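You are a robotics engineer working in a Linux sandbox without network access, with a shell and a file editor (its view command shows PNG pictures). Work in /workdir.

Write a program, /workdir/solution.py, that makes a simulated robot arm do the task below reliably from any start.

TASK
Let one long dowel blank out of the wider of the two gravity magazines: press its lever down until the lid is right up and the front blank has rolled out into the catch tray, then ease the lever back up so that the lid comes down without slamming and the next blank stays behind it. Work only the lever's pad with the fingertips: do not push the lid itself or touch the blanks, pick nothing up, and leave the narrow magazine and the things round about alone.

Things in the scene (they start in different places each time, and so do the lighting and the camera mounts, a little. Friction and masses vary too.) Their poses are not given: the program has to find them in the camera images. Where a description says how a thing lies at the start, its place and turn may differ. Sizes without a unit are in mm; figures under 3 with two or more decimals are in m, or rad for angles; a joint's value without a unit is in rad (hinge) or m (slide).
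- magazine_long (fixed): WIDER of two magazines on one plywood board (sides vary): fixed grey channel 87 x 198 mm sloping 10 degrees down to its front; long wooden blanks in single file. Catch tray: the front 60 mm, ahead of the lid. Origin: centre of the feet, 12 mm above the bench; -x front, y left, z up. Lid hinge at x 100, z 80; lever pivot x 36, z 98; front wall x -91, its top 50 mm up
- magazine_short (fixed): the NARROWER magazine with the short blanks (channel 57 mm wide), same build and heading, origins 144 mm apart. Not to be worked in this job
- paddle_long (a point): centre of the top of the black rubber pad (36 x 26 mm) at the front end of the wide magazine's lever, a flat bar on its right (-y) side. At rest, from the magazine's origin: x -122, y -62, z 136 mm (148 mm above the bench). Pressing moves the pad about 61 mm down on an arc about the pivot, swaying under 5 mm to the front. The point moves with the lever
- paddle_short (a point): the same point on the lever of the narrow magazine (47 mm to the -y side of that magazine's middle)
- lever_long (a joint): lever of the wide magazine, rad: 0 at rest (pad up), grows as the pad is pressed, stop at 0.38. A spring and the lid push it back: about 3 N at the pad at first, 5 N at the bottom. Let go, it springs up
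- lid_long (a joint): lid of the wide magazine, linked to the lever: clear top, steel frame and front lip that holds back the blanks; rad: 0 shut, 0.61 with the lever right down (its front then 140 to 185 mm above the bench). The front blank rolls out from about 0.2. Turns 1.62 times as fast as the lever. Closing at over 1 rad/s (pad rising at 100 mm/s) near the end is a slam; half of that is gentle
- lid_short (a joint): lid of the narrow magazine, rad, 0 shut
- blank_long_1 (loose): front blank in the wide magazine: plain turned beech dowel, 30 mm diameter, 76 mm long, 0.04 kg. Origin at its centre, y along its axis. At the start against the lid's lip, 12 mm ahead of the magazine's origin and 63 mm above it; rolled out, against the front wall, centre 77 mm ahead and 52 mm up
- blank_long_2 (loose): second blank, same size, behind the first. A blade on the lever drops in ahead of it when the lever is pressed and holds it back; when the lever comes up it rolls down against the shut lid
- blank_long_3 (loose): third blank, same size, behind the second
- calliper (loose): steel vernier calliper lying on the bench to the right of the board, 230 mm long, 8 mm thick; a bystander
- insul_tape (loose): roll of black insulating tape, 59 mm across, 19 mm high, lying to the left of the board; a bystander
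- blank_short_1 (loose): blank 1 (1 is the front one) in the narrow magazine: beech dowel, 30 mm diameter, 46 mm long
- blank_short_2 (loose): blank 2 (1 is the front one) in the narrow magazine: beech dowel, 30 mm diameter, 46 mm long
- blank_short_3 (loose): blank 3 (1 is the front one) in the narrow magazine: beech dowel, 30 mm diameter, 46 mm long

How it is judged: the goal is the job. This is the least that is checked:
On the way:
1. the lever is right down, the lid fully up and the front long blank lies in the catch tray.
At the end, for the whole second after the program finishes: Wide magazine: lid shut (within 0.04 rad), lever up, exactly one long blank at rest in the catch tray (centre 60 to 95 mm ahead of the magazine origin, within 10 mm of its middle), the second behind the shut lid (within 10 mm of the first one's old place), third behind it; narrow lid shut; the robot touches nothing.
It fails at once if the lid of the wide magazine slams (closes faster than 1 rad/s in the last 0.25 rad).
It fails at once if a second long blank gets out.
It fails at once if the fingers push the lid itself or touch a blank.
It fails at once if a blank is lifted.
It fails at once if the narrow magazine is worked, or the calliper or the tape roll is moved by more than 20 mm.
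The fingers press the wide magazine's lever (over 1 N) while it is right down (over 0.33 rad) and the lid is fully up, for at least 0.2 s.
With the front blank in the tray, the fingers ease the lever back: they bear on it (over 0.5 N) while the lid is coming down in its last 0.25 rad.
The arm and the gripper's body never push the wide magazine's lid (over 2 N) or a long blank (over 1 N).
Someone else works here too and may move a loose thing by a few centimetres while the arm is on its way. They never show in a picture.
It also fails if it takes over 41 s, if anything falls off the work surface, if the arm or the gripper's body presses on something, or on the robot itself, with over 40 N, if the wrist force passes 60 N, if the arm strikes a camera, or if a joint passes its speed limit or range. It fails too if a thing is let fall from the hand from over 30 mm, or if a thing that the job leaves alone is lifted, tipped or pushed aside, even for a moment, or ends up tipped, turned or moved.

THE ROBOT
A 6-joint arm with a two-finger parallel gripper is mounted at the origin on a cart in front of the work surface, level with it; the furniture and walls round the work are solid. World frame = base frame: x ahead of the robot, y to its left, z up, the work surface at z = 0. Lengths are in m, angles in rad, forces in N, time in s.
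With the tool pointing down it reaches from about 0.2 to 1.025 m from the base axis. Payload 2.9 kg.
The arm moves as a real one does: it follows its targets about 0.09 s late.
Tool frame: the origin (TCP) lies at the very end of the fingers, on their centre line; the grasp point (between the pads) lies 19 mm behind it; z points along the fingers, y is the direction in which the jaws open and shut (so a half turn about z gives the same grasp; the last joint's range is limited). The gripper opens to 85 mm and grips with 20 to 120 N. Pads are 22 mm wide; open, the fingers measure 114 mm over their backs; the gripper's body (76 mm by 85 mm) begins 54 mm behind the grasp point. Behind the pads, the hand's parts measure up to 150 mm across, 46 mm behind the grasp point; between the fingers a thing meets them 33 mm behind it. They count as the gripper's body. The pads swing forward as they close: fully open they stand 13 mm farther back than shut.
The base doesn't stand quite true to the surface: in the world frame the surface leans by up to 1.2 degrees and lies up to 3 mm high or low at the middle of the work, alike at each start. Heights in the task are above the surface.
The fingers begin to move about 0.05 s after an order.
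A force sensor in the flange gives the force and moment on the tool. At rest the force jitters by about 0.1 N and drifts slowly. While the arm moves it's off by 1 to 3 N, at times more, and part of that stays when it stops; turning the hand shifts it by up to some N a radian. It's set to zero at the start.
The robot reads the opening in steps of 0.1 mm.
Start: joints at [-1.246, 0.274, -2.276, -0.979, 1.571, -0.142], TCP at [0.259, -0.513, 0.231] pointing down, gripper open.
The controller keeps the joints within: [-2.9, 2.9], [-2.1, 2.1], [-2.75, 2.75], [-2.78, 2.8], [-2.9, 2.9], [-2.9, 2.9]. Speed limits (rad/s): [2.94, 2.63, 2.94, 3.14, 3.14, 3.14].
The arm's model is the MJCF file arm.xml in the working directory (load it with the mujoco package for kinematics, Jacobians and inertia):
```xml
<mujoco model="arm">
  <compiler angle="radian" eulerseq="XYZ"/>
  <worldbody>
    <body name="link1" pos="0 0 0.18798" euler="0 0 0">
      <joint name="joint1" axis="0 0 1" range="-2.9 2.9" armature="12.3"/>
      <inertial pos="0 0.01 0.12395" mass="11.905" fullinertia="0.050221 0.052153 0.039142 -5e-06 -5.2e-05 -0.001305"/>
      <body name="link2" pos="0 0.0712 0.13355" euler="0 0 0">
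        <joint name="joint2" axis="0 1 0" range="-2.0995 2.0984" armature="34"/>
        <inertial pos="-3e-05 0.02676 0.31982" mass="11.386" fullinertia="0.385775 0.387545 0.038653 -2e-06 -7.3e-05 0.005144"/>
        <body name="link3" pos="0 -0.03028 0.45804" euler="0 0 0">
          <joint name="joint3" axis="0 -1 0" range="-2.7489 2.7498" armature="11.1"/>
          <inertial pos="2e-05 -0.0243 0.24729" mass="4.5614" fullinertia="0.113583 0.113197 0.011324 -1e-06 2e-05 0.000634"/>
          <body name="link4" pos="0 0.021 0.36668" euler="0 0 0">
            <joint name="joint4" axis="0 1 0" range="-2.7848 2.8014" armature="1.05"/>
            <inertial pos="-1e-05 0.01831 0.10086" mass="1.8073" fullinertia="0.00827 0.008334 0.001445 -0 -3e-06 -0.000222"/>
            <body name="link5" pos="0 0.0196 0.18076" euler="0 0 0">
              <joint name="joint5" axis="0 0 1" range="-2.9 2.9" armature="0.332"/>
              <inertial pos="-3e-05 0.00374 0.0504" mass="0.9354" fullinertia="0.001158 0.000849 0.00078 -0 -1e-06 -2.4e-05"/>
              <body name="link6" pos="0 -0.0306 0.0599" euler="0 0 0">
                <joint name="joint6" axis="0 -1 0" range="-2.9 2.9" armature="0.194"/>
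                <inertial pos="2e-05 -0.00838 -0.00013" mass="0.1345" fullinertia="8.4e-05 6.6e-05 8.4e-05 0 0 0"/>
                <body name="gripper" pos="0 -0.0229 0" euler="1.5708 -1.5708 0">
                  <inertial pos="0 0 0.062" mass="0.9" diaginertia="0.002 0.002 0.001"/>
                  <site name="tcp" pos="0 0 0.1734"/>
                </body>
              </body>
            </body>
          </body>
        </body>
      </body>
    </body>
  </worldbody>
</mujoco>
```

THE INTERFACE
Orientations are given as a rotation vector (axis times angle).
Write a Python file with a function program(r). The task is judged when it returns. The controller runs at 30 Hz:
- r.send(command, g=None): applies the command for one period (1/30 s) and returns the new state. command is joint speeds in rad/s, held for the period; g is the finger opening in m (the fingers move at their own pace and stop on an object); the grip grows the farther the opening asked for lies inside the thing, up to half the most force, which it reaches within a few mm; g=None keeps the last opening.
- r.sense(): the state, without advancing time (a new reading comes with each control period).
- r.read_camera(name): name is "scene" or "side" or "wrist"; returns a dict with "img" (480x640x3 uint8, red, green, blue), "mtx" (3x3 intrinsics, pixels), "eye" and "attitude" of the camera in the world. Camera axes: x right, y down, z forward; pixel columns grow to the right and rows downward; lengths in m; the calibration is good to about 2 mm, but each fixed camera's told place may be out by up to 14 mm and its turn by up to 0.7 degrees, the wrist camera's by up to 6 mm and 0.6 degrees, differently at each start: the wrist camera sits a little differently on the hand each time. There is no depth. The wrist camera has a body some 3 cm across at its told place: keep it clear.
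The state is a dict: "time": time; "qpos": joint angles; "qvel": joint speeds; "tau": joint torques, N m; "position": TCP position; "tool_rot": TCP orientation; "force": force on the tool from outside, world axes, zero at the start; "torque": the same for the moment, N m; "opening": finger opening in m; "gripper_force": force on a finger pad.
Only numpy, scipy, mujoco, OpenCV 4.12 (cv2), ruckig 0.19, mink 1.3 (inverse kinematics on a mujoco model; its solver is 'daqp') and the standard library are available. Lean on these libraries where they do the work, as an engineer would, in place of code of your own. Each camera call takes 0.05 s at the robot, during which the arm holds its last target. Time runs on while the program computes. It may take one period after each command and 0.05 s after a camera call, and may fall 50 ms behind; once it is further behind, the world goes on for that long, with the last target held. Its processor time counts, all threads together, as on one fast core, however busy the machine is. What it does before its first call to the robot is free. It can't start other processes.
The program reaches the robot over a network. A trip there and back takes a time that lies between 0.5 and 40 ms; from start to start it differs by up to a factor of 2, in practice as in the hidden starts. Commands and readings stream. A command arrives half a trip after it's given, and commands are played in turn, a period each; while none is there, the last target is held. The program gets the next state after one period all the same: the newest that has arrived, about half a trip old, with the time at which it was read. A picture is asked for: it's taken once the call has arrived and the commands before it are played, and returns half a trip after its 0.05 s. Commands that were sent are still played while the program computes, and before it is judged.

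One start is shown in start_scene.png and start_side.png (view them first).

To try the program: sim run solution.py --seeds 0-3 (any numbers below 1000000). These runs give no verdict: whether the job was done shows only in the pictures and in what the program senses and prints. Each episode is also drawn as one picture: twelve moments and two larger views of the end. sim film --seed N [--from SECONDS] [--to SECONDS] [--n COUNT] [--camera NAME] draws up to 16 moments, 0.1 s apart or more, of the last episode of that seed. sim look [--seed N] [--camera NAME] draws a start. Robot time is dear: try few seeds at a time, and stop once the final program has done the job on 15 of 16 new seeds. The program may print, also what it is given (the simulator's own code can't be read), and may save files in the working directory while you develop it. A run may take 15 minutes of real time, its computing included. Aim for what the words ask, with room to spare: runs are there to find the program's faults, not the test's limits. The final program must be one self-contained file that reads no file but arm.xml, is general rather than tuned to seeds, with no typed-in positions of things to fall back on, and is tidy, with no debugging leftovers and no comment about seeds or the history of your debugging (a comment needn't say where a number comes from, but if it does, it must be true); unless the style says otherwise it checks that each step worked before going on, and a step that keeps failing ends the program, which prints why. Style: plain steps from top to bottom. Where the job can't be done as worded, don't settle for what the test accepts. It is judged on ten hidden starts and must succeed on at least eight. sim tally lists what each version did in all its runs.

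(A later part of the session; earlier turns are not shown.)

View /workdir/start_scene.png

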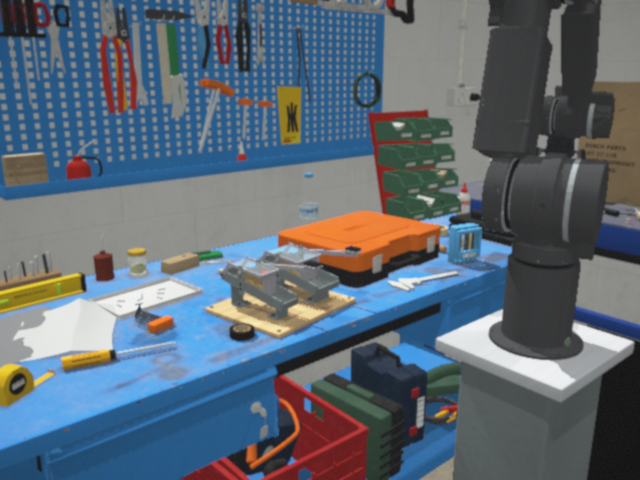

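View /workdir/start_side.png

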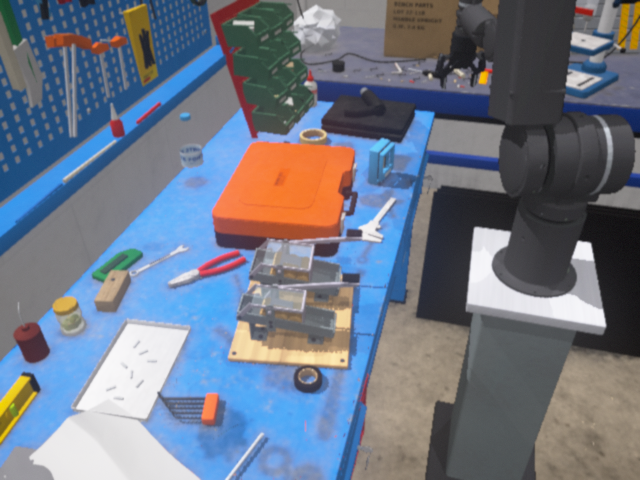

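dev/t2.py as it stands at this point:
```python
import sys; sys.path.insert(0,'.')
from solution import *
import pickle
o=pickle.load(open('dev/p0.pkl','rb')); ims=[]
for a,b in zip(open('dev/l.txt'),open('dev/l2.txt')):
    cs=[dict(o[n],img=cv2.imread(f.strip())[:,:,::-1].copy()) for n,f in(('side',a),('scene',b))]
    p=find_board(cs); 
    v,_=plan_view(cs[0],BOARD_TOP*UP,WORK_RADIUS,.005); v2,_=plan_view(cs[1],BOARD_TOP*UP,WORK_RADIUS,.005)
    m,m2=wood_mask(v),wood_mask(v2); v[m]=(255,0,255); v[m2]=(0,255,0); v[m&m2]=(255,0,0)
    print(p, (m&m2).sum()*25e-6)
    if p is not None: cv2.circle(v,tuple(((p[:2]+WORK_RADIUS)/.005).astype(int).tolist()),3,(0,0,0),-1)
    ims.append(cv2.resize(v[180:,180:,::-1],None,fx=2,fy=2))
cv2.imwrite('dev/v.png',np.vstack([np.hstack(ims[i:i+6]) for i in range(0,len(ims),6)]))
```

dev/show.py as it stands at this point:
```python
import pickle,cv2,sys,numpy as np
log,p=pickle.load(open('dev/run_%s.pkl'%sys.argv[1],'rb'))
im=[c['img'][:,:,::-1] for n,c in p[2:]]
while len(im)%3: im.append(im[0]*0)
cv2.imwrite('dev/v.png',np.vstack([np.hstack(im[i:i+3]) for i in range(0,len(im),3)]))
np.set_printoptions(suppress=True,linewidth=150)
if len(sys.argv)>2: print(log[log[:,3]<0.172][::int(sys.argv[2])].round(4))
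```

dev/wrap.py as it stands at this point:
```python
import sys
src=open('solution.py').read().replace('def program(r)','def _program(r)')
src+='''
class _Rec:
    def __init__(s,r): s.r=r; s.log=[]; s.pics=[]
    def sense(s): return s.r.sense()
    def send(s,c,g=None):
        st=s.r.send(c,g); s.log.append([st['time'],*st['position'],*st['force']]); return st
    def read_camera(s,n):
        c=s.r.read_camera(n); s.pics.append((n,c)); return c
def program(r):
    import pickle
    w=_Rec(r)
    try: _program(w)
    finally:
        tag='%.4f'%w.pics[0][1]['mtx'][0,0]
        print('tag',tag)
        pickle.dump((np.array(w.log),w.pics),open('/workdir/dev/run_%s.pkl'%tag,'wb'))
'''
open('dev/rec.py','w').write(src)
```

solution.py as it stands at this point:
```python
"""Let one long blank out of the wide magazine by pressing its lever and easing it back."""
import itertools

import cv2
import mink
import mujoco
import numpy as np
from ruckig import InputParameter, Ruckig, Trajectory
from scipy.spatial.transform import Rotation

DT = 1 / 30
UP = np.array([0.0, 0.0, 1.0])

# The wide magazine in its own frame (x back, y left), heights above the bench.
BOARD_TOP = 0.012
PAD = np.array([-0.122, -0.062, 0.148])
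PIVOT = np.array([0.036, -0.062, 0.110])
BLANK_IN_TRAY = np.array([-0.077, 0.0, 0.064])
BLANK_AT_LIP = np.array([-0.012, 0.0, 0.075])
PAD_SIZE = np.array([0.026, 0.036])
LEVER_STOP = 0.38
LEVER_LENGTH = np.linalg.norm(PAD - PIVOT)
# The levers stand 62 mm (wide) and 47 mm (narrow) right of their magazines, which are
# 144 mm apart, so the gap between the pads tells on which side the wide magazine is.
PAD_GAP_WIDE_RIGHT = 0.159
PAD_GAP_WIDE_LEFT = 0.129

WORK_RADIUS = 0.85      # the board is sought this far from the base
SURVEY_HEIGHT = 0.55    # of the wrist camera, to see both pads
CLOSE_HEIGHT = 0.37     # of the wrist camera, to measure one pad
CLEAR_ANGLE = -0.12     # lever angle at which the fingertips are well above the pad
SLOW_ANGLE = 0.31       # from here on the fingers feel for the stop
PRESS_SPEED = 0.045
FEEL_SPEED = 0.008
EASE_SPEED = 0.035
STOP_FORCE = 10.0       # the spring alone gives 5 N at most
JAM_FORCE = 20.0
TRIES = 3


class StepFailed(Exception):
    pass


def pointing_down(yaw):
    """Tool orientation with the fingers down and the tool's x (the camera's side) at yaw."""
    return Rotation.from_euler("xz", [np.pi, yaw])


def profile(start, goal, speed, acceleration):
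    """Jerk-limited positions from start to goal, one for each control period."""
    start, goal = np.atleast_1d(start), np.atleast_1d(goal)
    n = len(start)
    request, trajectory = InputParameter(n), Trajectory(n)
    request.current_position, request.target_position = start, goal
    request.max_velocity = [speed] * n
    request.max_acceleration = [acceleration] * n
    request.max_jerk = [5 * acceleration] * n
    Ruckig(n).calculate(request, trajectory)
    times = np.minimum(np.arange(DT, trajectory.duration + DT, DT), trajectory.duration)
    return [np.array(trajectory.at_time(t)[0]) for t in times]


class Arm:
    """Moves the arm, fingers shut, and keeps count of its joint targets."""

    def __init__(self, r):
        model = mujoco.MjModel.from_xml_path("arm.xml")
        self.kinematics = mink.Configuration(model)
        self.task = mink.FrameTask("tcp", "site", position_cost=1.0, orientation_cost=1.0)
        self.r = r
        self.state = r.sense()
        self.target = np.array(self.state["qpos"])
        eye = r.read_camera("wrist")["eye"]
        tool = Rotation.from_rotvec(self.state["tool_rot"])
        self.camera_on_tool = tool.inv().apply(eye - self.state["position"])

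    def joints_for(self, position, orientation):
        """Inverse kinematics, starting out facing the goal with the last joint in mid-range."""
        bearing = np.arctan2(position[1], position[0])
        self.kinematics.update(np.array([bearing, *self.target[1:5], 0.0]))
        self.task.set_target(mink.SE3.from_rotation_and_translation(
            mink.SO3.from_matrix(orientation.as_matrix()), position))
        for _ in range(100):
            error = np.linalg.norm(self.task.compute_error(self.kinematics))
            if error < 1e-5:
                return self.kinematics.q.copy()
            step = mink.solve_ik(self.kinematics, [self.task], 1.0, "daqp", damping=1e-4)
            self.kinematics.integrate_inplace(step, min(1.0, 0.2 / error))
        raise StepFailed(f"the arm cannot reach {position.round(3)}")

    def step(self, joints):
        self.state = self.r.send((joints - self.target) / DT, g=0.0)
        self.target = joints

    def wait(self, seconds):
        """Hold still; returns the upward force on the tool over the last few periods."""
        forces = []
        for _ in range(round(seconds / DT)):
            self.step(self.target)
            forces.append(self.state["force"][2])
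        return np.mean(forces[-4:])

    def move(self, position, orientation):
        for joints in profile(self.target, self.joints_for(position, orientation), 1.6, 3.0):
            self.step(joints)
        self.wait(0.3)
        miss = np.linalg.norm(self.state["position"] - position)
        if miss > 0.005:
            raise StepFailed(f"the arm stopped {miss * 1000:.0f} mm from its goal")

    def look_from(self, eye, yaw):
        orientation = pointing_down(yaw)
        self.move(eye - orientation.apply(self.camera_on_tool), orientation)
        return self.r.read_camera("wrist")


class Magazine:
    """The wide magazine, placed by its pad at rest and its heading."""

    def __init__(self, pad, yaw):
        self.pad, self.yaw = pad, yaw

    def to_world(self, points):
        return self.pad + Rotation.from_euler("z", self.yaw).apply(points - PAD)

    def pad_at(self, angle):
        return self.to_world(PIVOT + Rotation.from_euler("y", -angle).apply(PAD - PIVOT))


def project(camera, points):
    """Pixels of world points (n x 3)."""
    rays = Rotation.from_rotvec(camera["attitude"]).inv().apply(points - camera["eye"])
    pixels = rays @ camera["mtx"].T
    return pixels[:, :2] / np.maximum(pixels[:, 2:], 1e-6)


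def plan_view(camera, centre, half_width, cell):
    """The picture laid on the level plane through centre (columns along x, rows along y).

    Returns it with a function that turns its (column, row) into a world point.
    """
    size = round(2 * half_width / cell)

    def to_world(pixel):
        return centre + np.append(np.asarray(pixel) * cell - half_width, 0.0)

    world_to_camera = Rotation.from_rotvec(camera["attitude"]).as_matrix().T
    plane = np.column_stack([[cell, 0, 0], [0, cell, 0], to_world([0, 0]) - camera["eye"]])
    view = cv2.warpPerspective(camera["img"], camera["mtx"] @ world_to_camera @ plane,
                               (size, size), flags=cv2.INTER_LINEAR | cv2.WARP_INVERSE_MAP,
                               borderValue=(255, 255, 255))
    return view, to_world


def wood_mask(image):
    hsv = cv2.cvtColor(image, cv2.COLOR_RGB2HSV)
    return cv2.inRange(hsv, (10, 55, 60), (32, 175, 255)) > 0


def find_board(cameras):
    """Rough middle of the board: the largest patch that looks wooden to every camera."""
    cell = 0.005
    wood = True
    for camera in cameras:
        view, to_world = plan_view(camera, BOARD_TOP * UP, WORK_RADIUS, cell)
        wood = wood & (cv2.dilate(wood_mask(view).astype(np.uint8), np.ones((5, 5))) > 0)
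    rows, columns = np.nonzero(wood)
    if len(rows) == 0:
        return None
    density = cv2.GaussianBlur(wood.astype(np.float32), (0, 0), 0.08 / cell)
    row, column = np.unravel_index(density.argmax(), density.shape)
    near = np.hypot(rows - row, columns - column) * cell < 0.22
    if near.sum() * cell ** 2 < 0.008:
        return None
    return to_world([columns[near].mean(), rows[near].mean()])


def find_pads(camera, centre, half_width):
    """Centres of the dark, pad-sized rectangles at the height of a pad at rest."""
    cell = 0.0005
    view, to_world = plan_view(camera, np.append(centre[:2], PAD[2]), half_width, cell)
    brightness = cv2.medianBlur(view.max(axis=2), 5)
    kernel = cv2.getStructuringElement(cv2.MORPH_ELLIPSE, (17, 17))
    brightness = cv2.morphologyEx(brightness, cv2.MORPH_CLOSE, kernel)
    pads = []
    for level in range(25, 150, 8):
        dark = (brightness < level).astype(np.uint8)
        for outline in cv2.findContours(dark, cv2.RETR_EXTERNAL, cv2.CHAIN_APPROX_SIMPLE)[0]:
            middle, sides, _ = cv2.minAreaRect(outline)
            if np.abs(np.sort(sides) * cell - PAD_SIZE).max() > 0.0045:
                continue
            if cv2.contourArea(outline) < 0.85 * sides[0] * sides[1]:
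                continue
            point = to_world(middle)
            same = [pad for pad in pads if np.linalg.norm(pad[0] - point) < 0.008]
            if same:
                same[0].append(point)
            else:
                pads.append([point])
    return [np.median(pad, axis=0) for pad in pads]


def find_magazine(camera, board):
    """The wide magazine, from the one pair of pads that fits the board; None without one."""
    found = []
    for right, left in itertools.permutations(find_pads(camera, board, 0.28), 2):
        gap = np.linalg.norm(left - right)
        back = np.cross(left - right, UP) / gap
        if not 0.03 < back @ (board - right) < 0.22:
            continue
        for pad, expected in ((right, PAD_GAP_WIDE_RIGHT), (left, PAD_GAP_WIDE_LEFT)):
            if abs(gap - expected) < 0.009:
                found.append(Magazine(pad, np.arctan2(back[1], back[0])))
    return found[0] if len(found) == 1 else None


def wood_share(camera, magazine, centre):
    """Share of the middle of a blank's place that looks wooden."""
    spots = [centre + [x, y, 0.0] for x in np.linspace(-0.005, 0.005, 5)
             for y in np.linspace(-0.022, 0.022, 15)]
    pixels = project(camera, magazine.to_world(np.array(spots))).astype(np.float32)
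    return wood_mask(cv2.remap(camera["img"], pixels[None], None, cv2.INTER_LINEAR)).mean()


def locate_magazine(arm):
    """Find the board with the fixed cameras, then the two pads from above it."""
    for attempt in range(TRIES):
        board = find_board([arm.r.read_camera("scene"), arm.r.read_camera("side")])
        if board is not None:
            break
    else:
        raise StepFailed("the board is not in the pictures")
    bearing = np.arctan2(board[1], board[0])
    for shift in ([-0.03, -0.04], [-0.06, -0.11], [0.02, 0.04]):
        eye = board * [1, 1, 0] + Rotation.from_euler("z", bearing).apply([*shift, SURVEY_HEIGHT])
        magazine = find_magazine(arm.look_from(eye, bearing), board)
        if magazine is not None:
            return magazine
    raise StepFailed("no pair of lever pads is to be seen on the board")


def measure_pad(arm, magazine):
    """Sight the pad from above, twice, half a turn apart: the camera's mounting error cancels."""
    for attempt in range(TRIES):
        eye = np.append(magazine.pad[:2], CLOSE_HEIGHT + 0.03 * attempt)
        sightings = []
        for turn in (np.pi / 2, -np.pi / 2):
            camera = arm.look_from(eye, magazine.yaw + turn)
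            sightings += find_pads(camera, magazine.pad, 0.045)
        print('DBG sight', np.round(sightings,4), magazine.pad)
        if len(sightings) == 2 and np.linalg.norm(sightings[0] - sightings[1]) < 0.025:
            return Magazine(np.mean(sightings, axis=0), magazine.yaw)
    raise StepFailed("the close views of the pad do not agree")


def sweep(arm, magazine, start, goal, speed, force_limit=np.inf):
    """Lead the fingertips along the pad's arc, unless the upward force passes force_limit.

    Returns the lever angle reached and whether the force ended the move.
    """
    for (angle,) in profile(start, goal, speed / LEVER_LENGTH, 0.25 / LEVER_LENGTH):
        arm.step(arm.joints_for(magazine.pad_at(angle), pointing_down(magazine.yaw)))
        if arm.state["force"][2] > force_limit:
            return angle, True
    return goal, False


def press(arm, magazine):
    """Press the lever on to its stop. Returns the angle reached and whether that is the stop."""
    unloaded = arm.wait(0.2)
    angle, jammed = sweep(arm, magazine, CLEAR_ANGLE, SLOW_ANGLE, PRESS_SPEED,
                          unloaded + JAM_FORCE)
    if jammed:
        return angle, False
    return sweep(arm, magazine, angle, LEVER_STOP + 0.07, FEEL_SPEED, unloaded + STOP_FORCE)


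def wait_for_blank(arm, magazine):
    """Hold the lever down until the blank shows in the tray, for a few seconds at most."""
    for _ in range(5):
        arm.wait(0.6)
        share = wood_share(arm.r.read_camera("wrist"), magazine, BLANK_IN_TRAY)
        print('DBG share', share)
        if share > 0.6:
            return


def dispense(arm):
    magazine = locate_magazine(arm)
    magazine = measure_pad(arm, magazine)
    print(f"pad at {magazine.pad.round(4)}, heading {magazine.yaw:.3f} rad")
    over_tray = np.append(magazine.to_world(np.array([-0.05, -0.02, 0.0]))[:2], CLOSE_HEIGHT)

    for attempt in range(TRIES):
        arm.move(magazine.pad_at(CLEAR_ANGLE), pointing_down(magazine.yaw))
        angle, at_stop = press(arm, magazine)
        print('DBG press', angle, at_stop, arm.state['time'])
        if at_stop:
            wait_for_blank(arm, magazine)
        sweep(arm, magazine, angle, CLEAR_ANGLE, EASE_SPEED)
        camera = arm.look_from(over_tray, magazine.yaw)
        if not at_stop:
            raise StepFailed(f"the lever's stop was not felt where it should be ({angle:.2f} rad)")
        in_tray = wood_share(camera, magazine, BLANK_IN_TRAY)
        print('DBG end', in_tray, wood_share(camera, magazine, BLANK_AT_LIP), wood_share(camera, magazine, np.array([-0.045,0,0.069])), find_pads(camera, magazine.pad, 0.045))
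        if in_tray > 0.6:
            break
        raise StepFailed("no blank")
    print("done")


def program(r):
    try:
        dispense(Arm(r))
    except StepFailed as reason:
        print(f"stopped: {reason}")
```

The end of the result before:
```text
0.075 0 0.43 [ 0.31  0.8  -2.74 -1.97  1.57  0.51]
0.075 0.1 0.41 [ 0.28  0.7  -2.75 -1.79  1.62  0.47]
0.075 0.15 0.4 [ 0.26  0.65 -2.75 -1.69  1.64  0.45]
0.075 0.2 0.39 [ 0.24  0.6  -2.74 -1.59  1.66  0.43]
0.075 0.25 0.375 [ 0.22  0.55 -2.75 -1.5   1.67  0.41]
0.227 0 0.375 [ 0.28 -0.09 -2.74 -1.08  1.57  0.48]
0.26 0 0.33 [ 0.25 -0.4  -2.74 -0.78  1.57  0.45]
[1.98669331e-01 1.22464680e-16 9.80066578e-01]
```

```bash
cd /workdir; python - <<'E'
s=open('solution.py').read()
def rep(a,b):
    global s
    assert s.count(a)==1,a
    s=s.replace(a,b)
rep('''def pointing_down(yaw):
    """Tool orientation with the fingers down and the tool's x (the camera's side) at yaw."""
    return Rotation.from_euler("xz", [np.pi, yaw])''','''def pointing_down(yaw, lean=0.0):
    """Fingers down, the tool's x (the camera's side) at yaw, the hand leaning to that side."""
    return Rotation.from_euler("xyz", [np.pi, lean, yaw])''')
rep('''        self.r = r
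''','''        self.limits = [mink.ConfigurationLimit(model, min_distance_from_limits=0.03)]
        self.r = r
''')
rep('''"daqp", damping=1e-4)''','''"daqp", damping=1e-4,
                                 limits=self.limits)''')
rep("CLOSE_HEIGHT = 0.37 ","CLOSE_HEIGHT = 0.40 ")
rep("SLOW_ANGLE = 0.31       # from here on the fingers feel for the stop\n","SLOW_ANGLE = 0.29       # from here on the fingers feel for the stop\nLAST_ANGLE = 0.45       # and here they give up\n")
rep("LEVER_STOP = 0.38\n","")
rep("BLANK_AT_LIP =","BEHIND_FIRST_BLANK = np.array([-0.045, 0.0, 0.069])    # where a second one would lie\nBLANK_AT_LIP =")
rep("TRIES = 3\n","")
rep("if not 0.03 < back @ (board - right) < 0.22:","if not 0.0 < back @ (board - right) < 0.22:")
s=s[:s.index('def locate_magazine')]+'''def locate_board(r):
    for _ in range(3):
        board = find_board([r.read_camera("scene"), r.read_camera("side")])
        if board is not None:
            return board
    raise StepFailed("the board is not in the pictures")


def locate_magazine(arm, board):
    """Look down on the front of the board, from other sides too if a pad does not show."""
    bearing = np.arctan2(board[1], board[0])
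    for shift in ([-0.07, -0.04], [-0.10, -0.12], [-0.01, 0.04]):
        eye = board + Rotation.from_euler("z", bearing).apply([*shift, SURVEY_HEIGHT - board[2]])
        magazine = find_magazine(arm.look_from(eye, bearing), board)
        if magazine is not None:
            return magazine
    raise StepFailed("no pair of lever pads is to be seen on the board")


def measure_pad(arm, magazine):
    """Sight the pad from above, twice, half a turn apart: the camera's mounting error cancels."""
    for offset in ([0.0, 0.0, 0.0], [0.03, 0.0, 0.03], [0.0, -0.03, 0.03]):
        eye = np.append(magazine.pad[:2], CLOSE_HEIGHT) + offset
        first, second = [find_pads(arm.look_from(eye, magazine.yaw + turn), magazine.pad, 0.05)
                         for turn in (np.pi / 2, -np.pi / 2)]
        if len(first) == len(second) == 1 and np.linalg.norm(first[0] - second[0]) < 0.025:
            return Magazine((first[0] + second[0]) / 2, magazine.yaw)
    raise StepFailed("the close views of the pad do not agree")


def pressing_orientation(arm, magazine):
    """Fingers straight down, or leaning where the pad is too near the base for the elbow."""
    for lean in (0.0, 0.12, 0.24):
        hand = pointing_down(magazine.yaw, lean)
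        try:
            arm.joints_for(magazine.pad_at(LAST_ANGLE), hand)
        except StepFailed:
            continue
        return hand
    raise StepFailed("the bottom of the lever's stroke is out of reach")


def sweep(arm, magazine, hand, start, goal, speed, force_limit=np.inf):
    """Lead the fingertips along the pad's arc, unless the upward force passes force_limit.

    Returns the lever angle reached.
    """
    for (angle,) in profile(start, goal, speed / LEVER_LENGTH, 0.25 / LEVER_LENGTH):
        arm.step(arm.joints_for(magazine.pad_at(angle), hand))
        if arm.state["force"][2] > force_limit:
            return angle
    return goal


def press(arm, magazine, hand):
    """Press the lever on to its stop. Returns the angle reached and whether that is the stop."""
    unloaded = arm.wait(0.2)
    angle = sweep(arm, magazine, hand, CLEAR_ANGLE, SLOW_ANGLE, PRESS_SPEED, unloaded + JAM_FORCE)
    if angle < SLOW_ANGLE:
        return angle, False
    while angle < LAST_ANGLE:
        angle = sweep(arm, magazine, hand, angle, LAST_ANGLE, FEEL_SPEED, unloaded + STOP_FORCE)
        # The force reading is only to be trusted at rest.
        if arm.wait(0.3) > unloaded + STOP_FORCE:
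            return angle, True
    return angle, False


def wait_for_blank(arm, magazine):
    """Hold the lever down until the blank shows in the tray, for a few seconds at most."""
    for _ in range(5):
        arm.wait(0.6)
        if shows_blank(arm.r.read_camera("wrist"), magazine, BLANK_IN_TRAY):
            return True
    return False


def dispense(r):
    arm = Arm(r)

    # 1. Find the board, and the wide magazine on it.
    board = locate_board(r)
    magazine = locate_magazine(arm, board)

    for _ in range(2):
        # 2. Measure its pad closely and bring the shut fingertips over it.
        magazine = measure_pad(arm, magazine)
        print(f"pad at {magazine.pad.round(3)}, heading {magazine.yaw:.2f} rad")
        hand = pressing_orientation(arm, magazine)
        arm.move(magazine.pad_at(CLEAR_ANGLE), hand)

        # 3. Press the lever right down and hold it until the blank has rolled out.
        angle, at_stop = press(arm, magazine, hand)
        rolled_out = at_stop and wait_for_blank(arm, magazine)

        # 4. Ease the lever up until the fingers are clear of it.
        sweep(arm, magazine, hand, angle, CLEAR_ANGLE, EASE_SPEED)

        # 5. Look into the tray. Press once more only if it is still empty.
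        eye = magazine.to_world(np.array([-0.06, -0.02, CLOSE_HEIGHT + 0.02]))
        camera = arm.look_from(eye, magazine.yaw)
        if rolled_out or shows_blank(camera, magazine, BLANK_IN_TRAY):
            break
        print("the tray is still empty")
    else:
        raise StepFailed("no blank came out in two presses")

    # 6. Check how things were left.
    if not at_stop:
        raise StepFailed("a blank is out, but the lever's stop was not felt")
    if not shows_blank(camera, magazine, BLANK_IN_TRAY):
        raise StepFailed("the blank is no longer to be seen in the tray")
    if shows_blank(camera, magazine, BEHIND_FIRST_BLANK):
        raise StepFailed("a second blank got out")
    if not shows_blank(camera, magazine, BLANK_AT_LIP):
        raise StepFailed("the next blank is not to be seen behind the lid")
    if not find_pads(camera, magazine.pad, 0.04):
        raise StepFailed("the pad is not to be seen back at rest")
    print(f"done: stop felt at {angle:.2f} rad, one blank in the tray, the next behind the lid")


def program(r):
    try:
        dispense(r)
    except StepFailed as reason:
        print(f"stopped: {reason}")
'''
rep('''def wood_share(camera, magazine, centre):
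    """Share of the middle of a blank's place that looks wooden."""''','''def shows_blank(camera, magazine, centre):
    """Whether most of the middle of a blank's place (magazine frame) looks wooden."""''')
rep("cv2.INTER_LINEAR)).mean()","cv2.INTER_LINEAR)).mean() > 0.5")
rep("def wood_mask(image):\n    hsv = cv2.cvtColor(image, cv2.COLOR_RGB2HSV)\n    return cv2.inRange(hsv, (10, 55, 60)","def wood_mask(image):\n    hsv = cv2.cvtColor(image, cv2.COLOR_RGB2HSV)\n    return cv2.inRange(hsv, (10, 45, 60)")
open('solution.py','w').write(s)
E
python dev/t2.py | head -30; python dev/wrap.py; sim run dev/rec.py --seeds 10,11,20,29
```

```text
[0.56218254 0.33901852 0.012     ] 0.0262
[0.51737096 0.33438174 0.012     ] 0.0247
[0.50629738 0.46234402 0.012     ] 0.019675
[0.52003744 0.40282505 0.012     ] 0.018500000000000003
[0.46667779 0.36276092 0.012     ] 0.018175
[0.47747678 0.40933746 0.012     ] 0.018275
[0.49858502 0.34160226 0.012     ] 0.02095
[0.48154896 0.29596308 0.012     ] 0.028475
[0.45404659 0.37835634 0.012     ] 0.012875000000000001
[0.49375176 0.40520804 0.012     ] 0.015525
[0.47420253 0.30545886 0.012     ] 0.018025
[0.48654192 0.33799701 0.012     ] 0.023825000000000002
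[0.50828791 0.35115818 0.012     ] 0.025925
[0.48376699 0.43747861 0.012     ] 0.030275
[0.45887348 0.35099653 0.012     ] 0.019475
[0.43056729 0.38238986 0.012     ] 0.017400000000000002
[0.47111146 0.32957659 0.012     ] 0.01635
[0.47439939 0.39020122 0.012     ] 0.021875000000000002
[0.49084936 0.36051282 0.012     ] 0.018875
[0.46852453 0.31360029 0.012     ] 0.01685
[0.49728328 0.38357679 0.012     ] 0.018325
[0.52658136 0.36082705 0.012     ] 0.02705
[0.43261694 0.38584677 0.012     ] 0.0126
[0.49478479 0.33242335 0.012     ] 0.0217
seed 10: ran (19.24 s)
  peaks (forces smoothed over 0.04 s; joint_speed as a share of its limit): {'wrist_N': 16.28, 'joint_speed': 0.55}
  printed:
    pad at [0.464 0.161 0.148], heading -0.01 rad
    done: stop felt at 0.36 rad, one blank in the tray, the next behind the lid
    tag 468.4799
seed 11: ran (18.74 s)
  peaks (forces smoothed over 0.04 s; joint_speed as a share of its limit): {'wrist_N': 17.5, 'joint_speed': 0.55}
  printed:
    pad at [0.439 0.309 0.148], heading -0.08 rad
    done: stop felt at 0.35 rad, one blank in the tray, the next behind the lid
    tag 468.4799
seed 20: ran (18.94 s)
  peaks (forces smoothed over 0.04 s; joint_speed as a share of its limit): {'wrist_N': 18.61, 'joint_speed': 0.55}
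  printed:
    pad at [0.397 0.26  0.148], heading 0.18 rad
    done: stop felt at 0.35 rad, one blank in the tray, the next behind the lid
    tag 468.4799
seed 29: ran (18.97 s)
  peaks (forces smoothed over 0.04 s; joint_speed as a share of its limit): {'wrist_N': 17.95, 'joint_speed': 0.55}
  printed:
    pad at [0.409 0.126 0.148], heading 0.05 rad
    done: stop felt at 0.35 rad, one blank in the tray, the next behind the lid
    tag 468.4799
seed 10 drawn, picture: /workdir/pics/film_8_10.png
seed 11 drawn, picture: /workdir/pics/film_8_11.png
seed 20 drawn, picture: /workdir/pics/film_8_20.png
seed 29 drawn, picture: /workdir/pics/film_8_29.png
4 run
```

```bash
cd /workdir; python dev/show.py 468.4799 4; sim film --seed 29 --from 9.5 --to 17 --n 12 --camera side; sed -i "s/tag='%.4f'%w.pics\[0\]\[1\]\['mtx'\]\[0,0\]/tag='%.5f'%w.pics[1][1]['eye'][2]/" dev/wrap.py; grep tag= dev/wrap.py
```

View /workdir/dev/v.png

```text
[[ 9.1417  0.4706  0.164   0.171   1.291  -1.8921  0.3761]
 [ 9.275   0.4694  0.1613  0.1674  0.8125 -2.859  -0.8529]
 [ 9.4083  0.4696  0.1612  0.1675  0.533  -2.7094 -0.3752]
 [ 9.5417  0.4696  0.1611  0.1675  0.5916 -2.3951 -0.4122]
 [ 9.675   0.4697  0.1609  0.1675  0.7016 -2.638  -0.847 ]
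 [ 9.8083  0.4697  0.1608  0.1673  0.432  -2.3737 -0.4653]
 [ 9.9417  0.4705  0.1609  0.1667  0.1442 -2.5152  0.0357]
 [10.075   0.4703  0.1609  0.1633  0.329  -2.7012  0.2212]
 [10.2083  0.4667  0.1603  0.1559  0.4476 -2.1776 -0.06  ]
 [10.3417  0.4649  0.16    0.1496  0.7159 -1.8354  3.1855]
 [10.475   0.4638  0.1599  0.1442 -2.3608 -0.5617  3.4003]
 [10.6083  0.4628  0.1597  0.1385 -1.4494 -0.2888  3.608 ]
 [10.7417  0.4618  0.1599  0.1325 -0.9299 -2.722   4.2716]
 [10.875   0.461   0.1603  0.1265 -1.3039 -6.5213  3.7132]
 [11.0083  0.4604  0.1606  0.1206 -0.1232 -5.2506  3.4876]
 [11.1417  0.4601  0.1609  0.1146  0.8958 -4.9561  4.5579]
 [11.275   0.46    0.1609  0.1086  0.0662 -5.3179  4.836 ]
 [11.4083  0.4599  0.1609  0.1031  2.6772 -4.1026  4.3286]
 [11.5417  0.4597  0.1609  0.1007  2.9311 -3.0786  4.5526]
 [11.675   0.4599  0.1609  0.1009  1.0556 -3.7678  4.8285]
 [11.8083  0.4603  0.161   0.1013 -6.104  -5.084   4.0047]
 [11.9417  0.4604  0.161   0.1005 -5.1891 -4.7975  3.6213]
 [12.075   0.4604  0.161   0.0993 -3.5654 -3.6744  3.8556]
 [12.2083  0.4604  0.161   0.0981 -2.9575 -4.702   4.3401]
 [12.3417  0.4603  0.161   0.0968  0.0005 -4.3293  4.1337]
 [12.475   0.4603  0.161   0.0955  1.9077 -3.3288  5.0174]
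 [12.6083  0.4602  0.161   0.0944  3.118  -2.7669  4.6567]
 [12.7417  0.46    0.161   0.0932  2.9824 -2.3793  5.1881]
 [12.875   0.4599  0.1609  0.092   2.9197 -2.6999  5.3254]
 [13.0083  0.4599  0.1609  0.0909  3.4529 -2.2456  8.5306]
 [13.1417  0.4601  0.161   0.0902  3.1114 -2.1917 14.7813]
 [13.275   0.4601  0.161   0.0901  2.4431 -2.5842 15.7375]
 [13.4083  0.4601  0.161   0.0901  2.9179 -2.6135 15.9894]
 [13.5417  0.4601  0.161   0.0901  2.8263 -2.9021 15.7923]
 [13.675   0.4601  0.161   0.0901  2.231  -2.409  15.7719]
 [13.8083  0.4601  0.161   0.0901  2.5805 -2.5954 15.4608]
 [13.9417  0.4601  0.161   0.0901  2.6059 -2.6676 15.6807]
 [14.125   0.4601  0.161   0.0901  2.8159 -2.6522 15.5024]
 [14.2583  0.4601  0.161   0.0901  2.455  -2.4571 15.9301]
 [14.3917  0.459   0.1608  0.0908  3.0476 -1.5426  6.1455]
 [14.525   0.4587  0.1607  0.0952 -2.5327 -2.507   3.9534]
 [14.6583  0.459   0.1608  0.1016 -6.7572 -2.8848  3.3938]
 [14.7917  0.4592  0.1608  0.1074 -6.61   -2.7999  2.7171]
 [14.925   0.4588  0.1608  0.1119  0.8782 -2.4137  2.817 ]
 [15.0583  0.4582  0.1607  0.1169  3.3166 -1.9942  3.3889]
 [15.1917  0.4586  0.1607  0.1223 -1.0031 -3.6509  3.1097]
 [15.325   0.4595  0.1609  0.1273 -4.1686 -5.0151  2.9195]
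 [15.4583  0.4605  0.161   0.1322 -3.7389 -5.1344  3.8167]
 [15.5917  0.4616  0.1612  0.137  -2.8031 -5.1568  3.3664]
 [15.725   0.4627  0.1614  0.1418 -1.8354 -5.5069  3.3645]
 [15.8583  0.4638  0.1616  0.1466  0.6097 -5.4216  1.9776]
 [15.9917  0.4648  0.1618  0.151   0.4819 -3.0261  0.4158]
 [16.125   0.4658  0.1619  0.1554  0.6395 -2.7157 -0.3518]
 [16.2583  0.4672  0.1618  0.1599  1.1051 -2.7813 -0.319 ]
 [16.3917  0.469   0.1612  0.1644  0.9651 -2.2013 -0.1058]
 [16.525   0.4705  0.161   0.1676  0.7388 -2.5116 -0.046 ]
 [16.6583  0.4704  0.1609  0.1677  0.7076 -2.7624 -0.0338]
 [16.7917  0.472   0.1611  0.1693  0.6247 -1.9752 -0.7731]]
picture: /workdir/pics/part_0_29.png
        tag='%.5f'%w.pics[1][1]['eye'][2]
```

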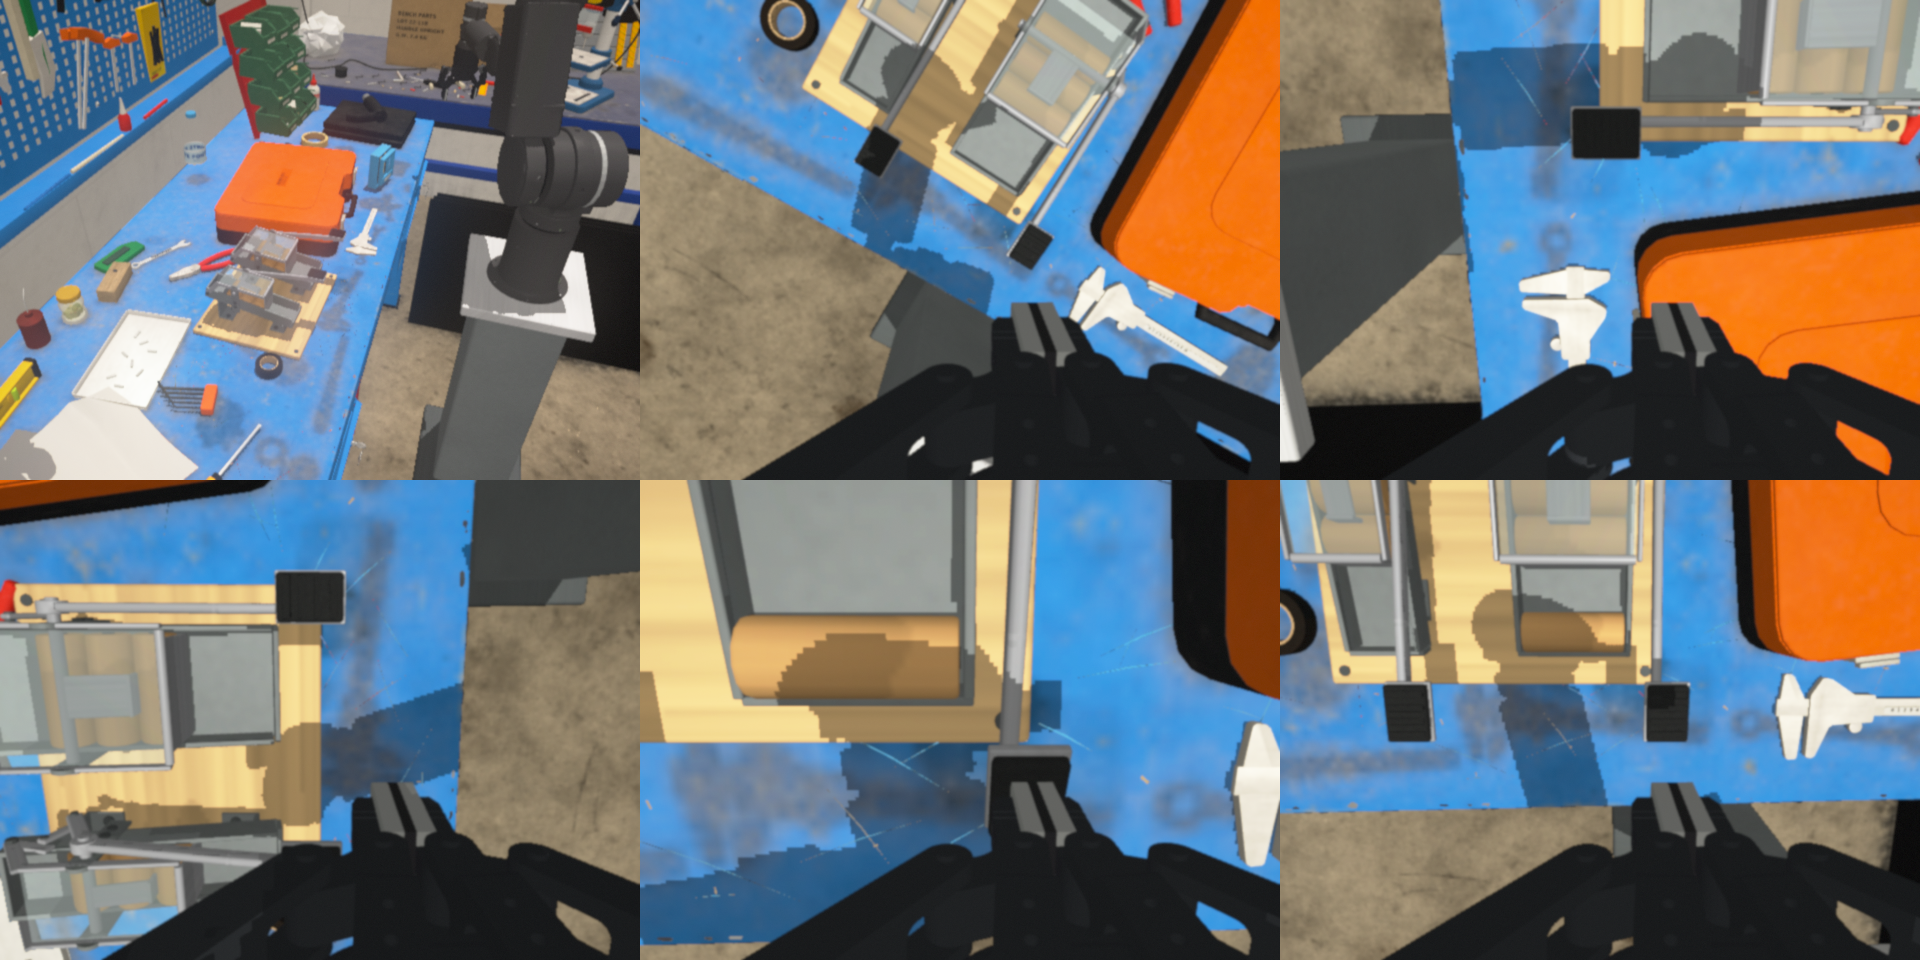

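View /workdir/pics/part_0_29.png

```bash
cd /workdir; sim film --seed 29 --from 13.5 --to 14 --n 1 --camera scene;  sim film --seed 29 --from 10 --to 16.5 --n 12 --camera wrist
```

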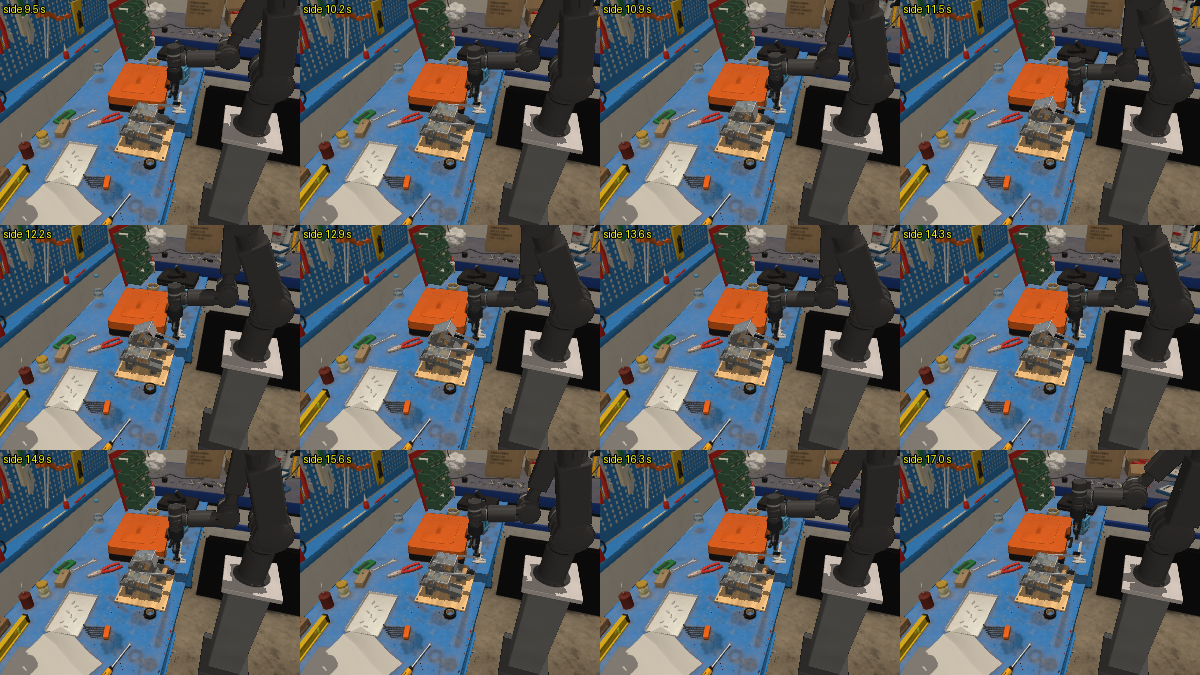

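```text
picture: /workdir/pics/part_1_29.png
picture: /workdir/pics/part_2_29.png
```

View /workdir/pics/part_2_29.png

```bash
cd /workdir; python - <<'E'
import cv2
a=cv2.imread('pics/part_0_29.png')[225:450,600:900][40:180,90:230]
b=cv2.imread('pics/part_1_29.png'); print(b.shape)
cv2.imwrite('dev/v.png',cv2.resize(a,None,fx=6,fy=6,interpolation=cv2.INTER_CUBIC))
E
```

View /workdir/dev/v.png

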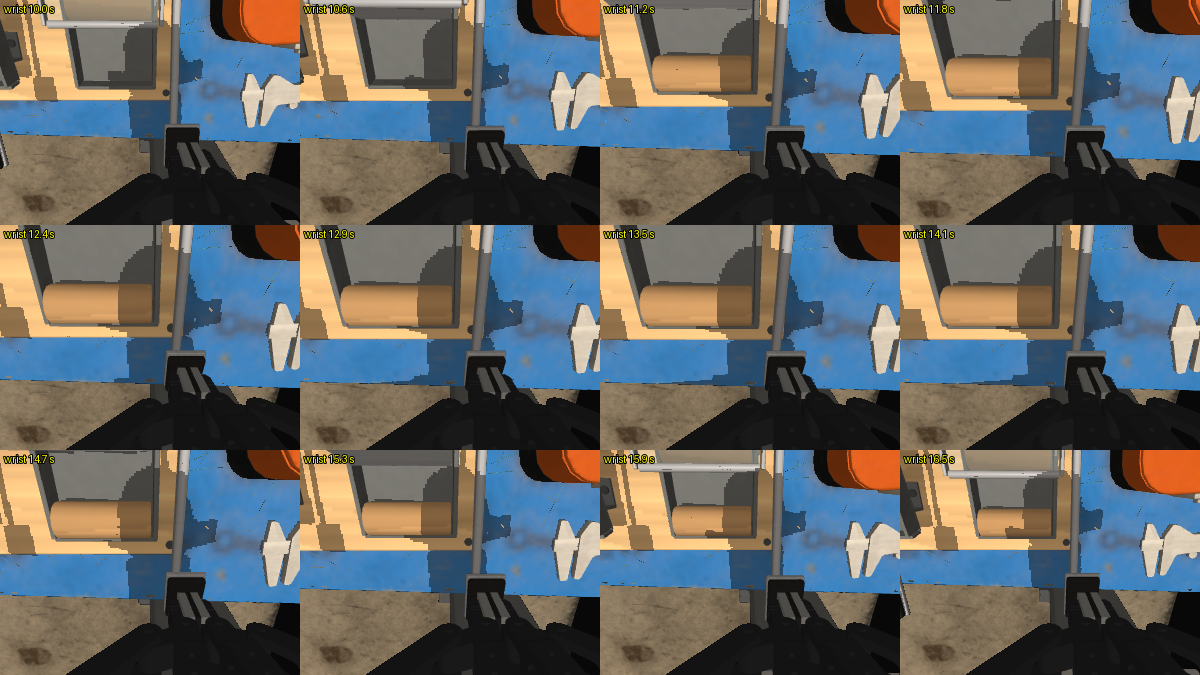

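```text
(450, 1200, 3)
```

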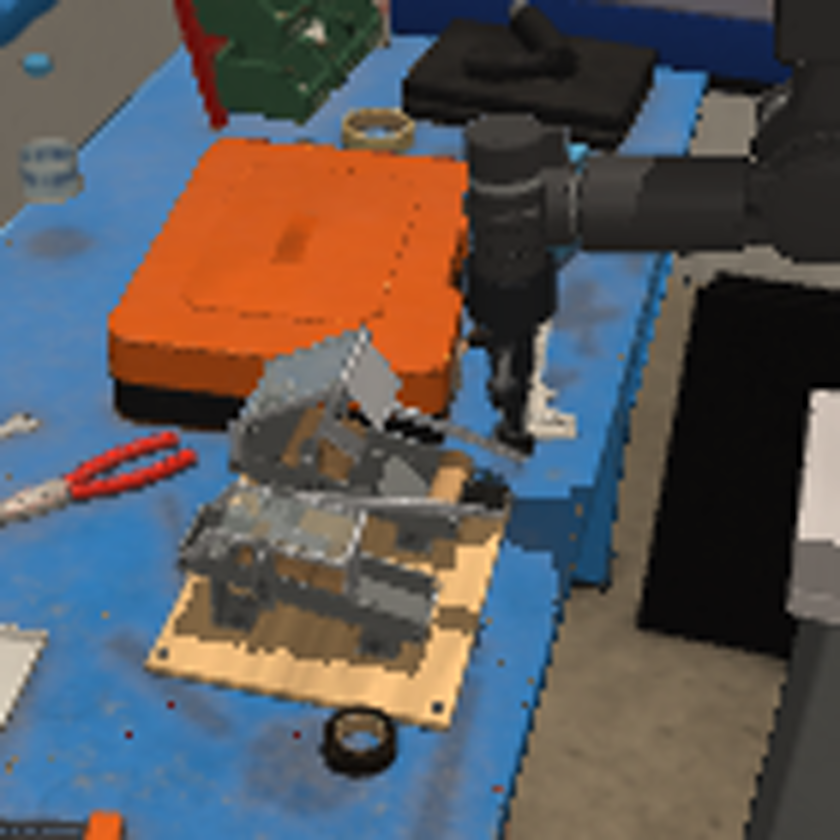

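```bash
cd /workdir; sed -n 1,215p solution.py; sim run solution.py --seeds 100-107
```

```text
"""Let one long blank out of the wide magazine by pressing its lever and easing it back."""
import itertools

import cv2
import mink
import mujoco
import numpy as np
from ruckig import InputParameter, Ruckig, Trajectory
from scipy.spatial.transform import Rotation

DT = 1 / 30
UP = np.array([0.0, 0.0, 1.0])

# The wide magazine in its own frame (x back, y left), heights above the bench.
BOARD_TOP = 0.012
PAD = np.array([-0.122, -0.062, 0.148])
PIVOT = np.array([0.036, -0.062, 0.110])
BLANK_IN_TRAY = np.array([-0.077, 0.0, 0.064])
BEHIND_FIRST_BLANK = np.array([-0.045, 0.0, 0.069])    # where a second one would lie
BLANK_AT_LIP = np.array([-0.012, 0.0, 0.075])
PAD_SIZE = np.array([0.026, 0.036])
LEVER_LENGTH = np.linalg.norm(PAD - PIVOT)
# The levers stand 62 mm (wide) and 47 mm (narrow) right of their magazines, which are
# 144 mm apart, so the gap between the pads tells on which side the wide magazine is.
PAD_GAP_WIDE_RIGHT = 0.159
PAD_GAP_WIDE_LEFT = 0.129

WORK_RADIUS = 0.85      # the board is sought this far from the base
SURVEY_HEIGHT = 0.55    # of the wrist camera, to see both pads
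CLOSE_HEIGHT = 0.40     # of the wrist camera, to measure one pad
CLEAR_ANGLE = -0.12     # lever angle at which the fingertips are well above the pad
SLOW_ANGLE = 0.29       # from here on the fingers feel for the stop
LAST_ANGLE = 0.45       # and here they give up
PRESS_SPEED = 0.045
FEEL_SPEED = 0.008
EASE_SPEED = 0.035
STOP_FORCE = 10.0       # the spring alone gives 5 N at most
JAM_FORCE = 20.0


class StepFailed(Exception):
    pass


def pointing_down(yaw, lean=0.0):
    """Fingers down, the tool's x (the camera's side) at yaw, the hand leaning to that side."""
    return Rotation.from_euler("xyz", [np.pi, lean, yaw])


def profile(start, goal, speed, acceleration):
    """Jerk-limited positions from start to goal, one for each control period."""
    start, goal = np.atleast_1d(start), np.atleast_1d(goal)
    n = len(start)
    request, trajectory = InputParameter(n), Trajectory(n)
    request.current_position, request.target_position = start, goal
    request.max_velocity = [speed] * n
    request.max_acceleration = [acceleration] * n
    request.max_jerk = [5 * acceleration] * n
    Ruckig(n).calculate(request, trajectory)
    times = np.minimum(np.arange(DT, trajectory.duration + DT, DT), trajectory.duration)
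    return [np.array(trajectory.at_time(t)[0]) for t in times]


class Arm:
    """Moves the arm, fingers shut, and keeps count of its joint targets."""

    def __init__(self, r):
        model = mujoco.MjModel.from_xml_path("arm.xml")
        self.kinematics = mink.Configuration(model)
        self.task = mink.FrameTask("tcp", "site", position_cost=1.0, orientation_cost=1.0)
        self.limits = [mink.ConfigurationLimit(model, min_distance_from_limits=0.03)]
        self.r = r
        self.state = r.sense()
        self.target = np.array(self.state["qpos"])
        eye = r.read_camera("wrist")["eye"]
        tool = Rotation.from_rotvec(self.state["tool_rot"])
        self.camera_on_tool = tool.inv().apply(eye - self.state["position"])

    def joints_for(self, position, orientation):
        """Inverse kinematics, starting out facing the goal with the last joint in mid-range."""
        bearing = np.arctan2(position[1], position[0])
        self.kinematics.update(np.array([bearing, *self.target[1:5], 0.0]))
        self.task.set_target(mink.SE3.from_rotation_and_translation(
            mink.SO3.from_matrix(orientation.as_matrix()), position))
        for _ in range(100):
            error = np.linalg.norm(self.task.compute_error(self.kinematics))
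            if error < 1e-5:
                return self.kinematics.q.copy()
            step = mink.solve_ik(self.kinematics, [self.task], 1.0, "daqp", damping=1e-4,
                                 limits=self.limits)
            self.kinematics.integrate_inplace(step, min(1.0, 0.2 / error))
        raise StepFailed(f"the arm cannot reach {position.round(3)}")

    def step(self, joints):
        self.state = self.r.send((joints - self.target) / DT, g=0.0)
        self.target = joints

    def wait(self, seconds):
        """Hold still; returns the upward force on the tool over the last few periods."""
        forces = []
        for _ in range(round(seconds / DT)):
            self.step(self.target)
            forces.append(self.state["force"][2])
        return np.mean(forces[-4:])

    def move(self, position, orientation):
        for joints in profile(self.target, self.joints_for(position, orientation), 1.6, 3.0):
            self.step(joints)
        self.wait(0.3)
        miss = np.linalg.norm(self.state["position"] - position)
        if miss > 0.005:
            raise StepFailed(f"the arm stopped {miss * 1000:.0f} mm from its goal")

    def look_from(self, eye, yaw):
        orientation = pointing_down(yaw)
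        self.move(eye - orientation.apply(self.camera_on_tool), orientation)
        return self.r.read_camera("wrist")


class Magazine:
    """The wide magazine, placed by its pad at rest and its heading."""

    def __init__(self, pad, yaw):
        self.pad, self.yaw = pad, yaw

    def to_world(self, points):
        return self.pad + Rotation.from_euler("z", self.yaw).apply(points - PAD)

    def pad_at(self, angle):
        return self.to_world(PIVOT + Rotation.from_euler("y", -angle).apply(PAD - PIVOT))


def project(camera, points):
    """Pixels of world points (n x 3)."""
    rays = Rotation.from_rotvec(camera["attitude"]).inv().apply(points - camera["eye"])
    pixels = rays @ camera["mtx"].T
    return pixels[:, :2] / np.maximum(pixels[:, 2:], 1e-6)


def plan_view(camera, centre, half_width, cell):
    """The picture laid on the level plane through centre (columns along x, rows along y).

    Returns it with a function that turns its (column, row) into a world point.
    """
    size = round(2 * half_width / cell)

    def to_world(pixel):
        return centre + np.append(np.asarray(pixel) * cell - half_width, 0.0)

    world_to_camera = Rotation.from_rotvec(camera["attitude"]).as_matrix().T
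    plane = np.column_stack([[cell, 0, 0], [0, cell, 0], to_world([0, 0]) - camera["eye"]])
    view = cv2.warpPerspective(camera["img"], camera["mtx"] @ world_to_camera @ plane,
                               (size, size), flags=cv2.INTER_LINEAR | cv2.WARP_INVERSE_MAP,
                               borderValue=(255, 255, 255))
    return view, to_world


def wood_mask(image):
    hsv = cv2.cvtColor(image, cv2.COLOR_RGB2HSV)
    return cv2.inRange(hsv, (10, 45, 60), (32, 175, 255)) > 0


def find_board(cameras):
    """Rough middle of the board: the largest patch that looks wooden to every camera."""
    cell = 0.005
    wood = True
    for camera in cameras:
        view, to_world = plan_view(camera, BOARD_TOP * UP, WORK_RADIUS, cell)
        wood = wood & (cv2.dilate(wood_mask(view).astype(np.uint8), np.ones((5, 5))) > 0)
    rows, columns = np.nonzero(wood)
    if len(rows) == 0:
        return None
    density = cv2.GaussianBlur(wood.astype(np.float32), (0, 0), 0.08 / cell)
    row, column = np.unravel_index(density.argmax(), density.shape)
    near = np.hypot(rows - row, columns - column) * cell < 0.22
    if near.sum() * cell ** 2 < 0.008:
        return None
    return to_world([columns[near].mean(), rows[near].mean()])


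def find_pads(camera, centre, half_width):
    """Centres of the dark, pad-sized rectangles at the height of a pad at rest."""
    cell = 0.0005
    view, to_world = plan_view(camera, np.append(centre[:2], PAD[2]), half_width, cell)
    brightness = cv2.medianBlur(view.max(axis=2), 5)
    kernel = cv2.getStructuringElement(cv2.MORPH_ELLIPSE, (17, 17))
    brightness = cv2.morphologyEx(brightness, cv2.MORPH_CLOSE, kernel)
    pads = []
    for level in range(25, 150, 8):
        dark = (brightness < level).astype(np.uint8)
        for outline in cv2.findContours(dark, cv2.RETR_EXTERNAL, cv2.CHAIN_APPROX_SIMPLE)[0]:
            middle, sides, _ = cv2.minAreaRect(outline)
            if np.abs(np.sort(sides) * cell - PAD_SIZE).max() > 0.0045:
                continue
            if cv2.contourArea(outline) < 0.85 * sides[0] * sides[1]:
                continue
            point = to_world(middle)
            same = [pad for pad in pads if np.linalg.norm(pad[0] - point) < 0.008]
            if same:
                same[0].append(point)
            else:
                pads.append([point])
    return [np.median(pad, axis=0) for pad in pads]


def find_magazine(camera, board):
    """The wide magazine, from the one pair of pads that fits the board; None without one."""
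    found = []
    for right, left in itertools.permutations(find_pads(camera, board, 0.28), 2):
        gap = np.linalg.norm(left - right)
        back = np.cross(left - right, UP) / gap
        if not 0.0 < back @ (board - right) < 0.22:
            continue
        for pad, expected in ((right, PAD_GAP_WIDE_RIGHT), (left, PAD_GAP_WIDE_LEFT)):
            if abs(gap - expected) < 0.009:
seed 100: ran (18.61 s)
  peaks (forces smoothed over 0.04 s; joint_speed as a share of its limit): {'wrist_N': 16.19, 'joint_speed': 0.55}
  printed:
    pad at [0.409 0.323 0.148], heading -0.08 rad
    stopped: the next blank is not to be seen behind the lid
seed 101: ran (19.37 s)
  peaks (forces smoothed over 0.04 s; joint_speed as a share of its limit): {'wrist_N': 16.43, 'joint_speed': 0.55}
  printed:
    pad at [0.496 0.158 0.148], heading 0.22 rad
    done: stop felt at 0.36 rad, one blank in the tray, the next behind the lid
seed 102: ran (18.91 s)
  peaks (forces smoothed over 0.04 s; joint_speed as a share of its limit): {'wrist_N': 20.32, 'joint_speed': 0.55}
  printed:
    pad at [0.397 0.193 0.148], heading 0.06 rad
    stopped: the next blank is not to be seen behind the lid
seed 103: ran (19.04 s)
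  peaks (forces smoothed over 0.04 s; joint_speed as a share of its limit): {'wrist_N': 16.68, 'joint_speed': 0.55}
  printed:
    pad at [0.418 0.264 0.148], heading 0.35 rad
    done: stop felt at 0.35 rad, one blank in the tray, the next behind the lid
seed 104: ran (18.74 s)
  peaks (forces smoothed over 0.04 s; joint_speed as a share of its limit): {'wrist_N': 16.71, 'joint_speed': 0.55}
  printed:
    pad at [0.436 0.328 0.148], heading -0.03 rad
    stopped: the next blank is not to be seen behind the lid
seed 105: ran (19.21 s)
  peaks (forces smoothed over 0.04 s; joint_speed as a share of its limit): {'wrist_N': 17.52, 'joint_speed': 0.55}
  printed:
    pad at [0.471 0.256 0.148], heading 0.18 rad
    done: stop felt at 0.36 rad, one blank in the tray, the next behind the lid
seed 106: ran (18.77 s)
  peaks (forces smoothed over 0.04 s; joint_speed as a share of its limit): {'wrist_N': 17.12, 'joint_speed': 0.55}
  printed:
    pad at [0.409 0.348 0.148], heading 0.14 rad
    done: stop felt at 0.35 rad, one blank in the tray, the next behind the lid
seed 107: ran (19.41 s)
  peaks (forces smoothed over 0.04 s; joint_speed as a share of its limit): {'wrist_N': 15.49, 'joint_speed': 0.55}
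  printed:
    pad at [0.463 0.156 0.148], heading 0.30 rad
    done: stop felt at 0.36 rad, one blank in the tray, the next behind the lid
seed 100 drawn, picture: /workdir/pics/film_16_100.png
seed 101 drawn, picture: /workdir/pics/film_16_101.png
seed 102 drawn, picture: /workdir/pics/film_16_102.png
seed 103 drawn, picture: /workdir/pics/film_16_103.png
seed 104 drawn, picture: /workdir/pics/film_16_104.png
seed 105 drawn, picture: /workdir/pics/film_16_105.png
seed 106 drawn, picture: /workdir/pics/film_16_106.png
seed 107 drawn, picture: /workdir/pics/film_16_107.png
8 run
```

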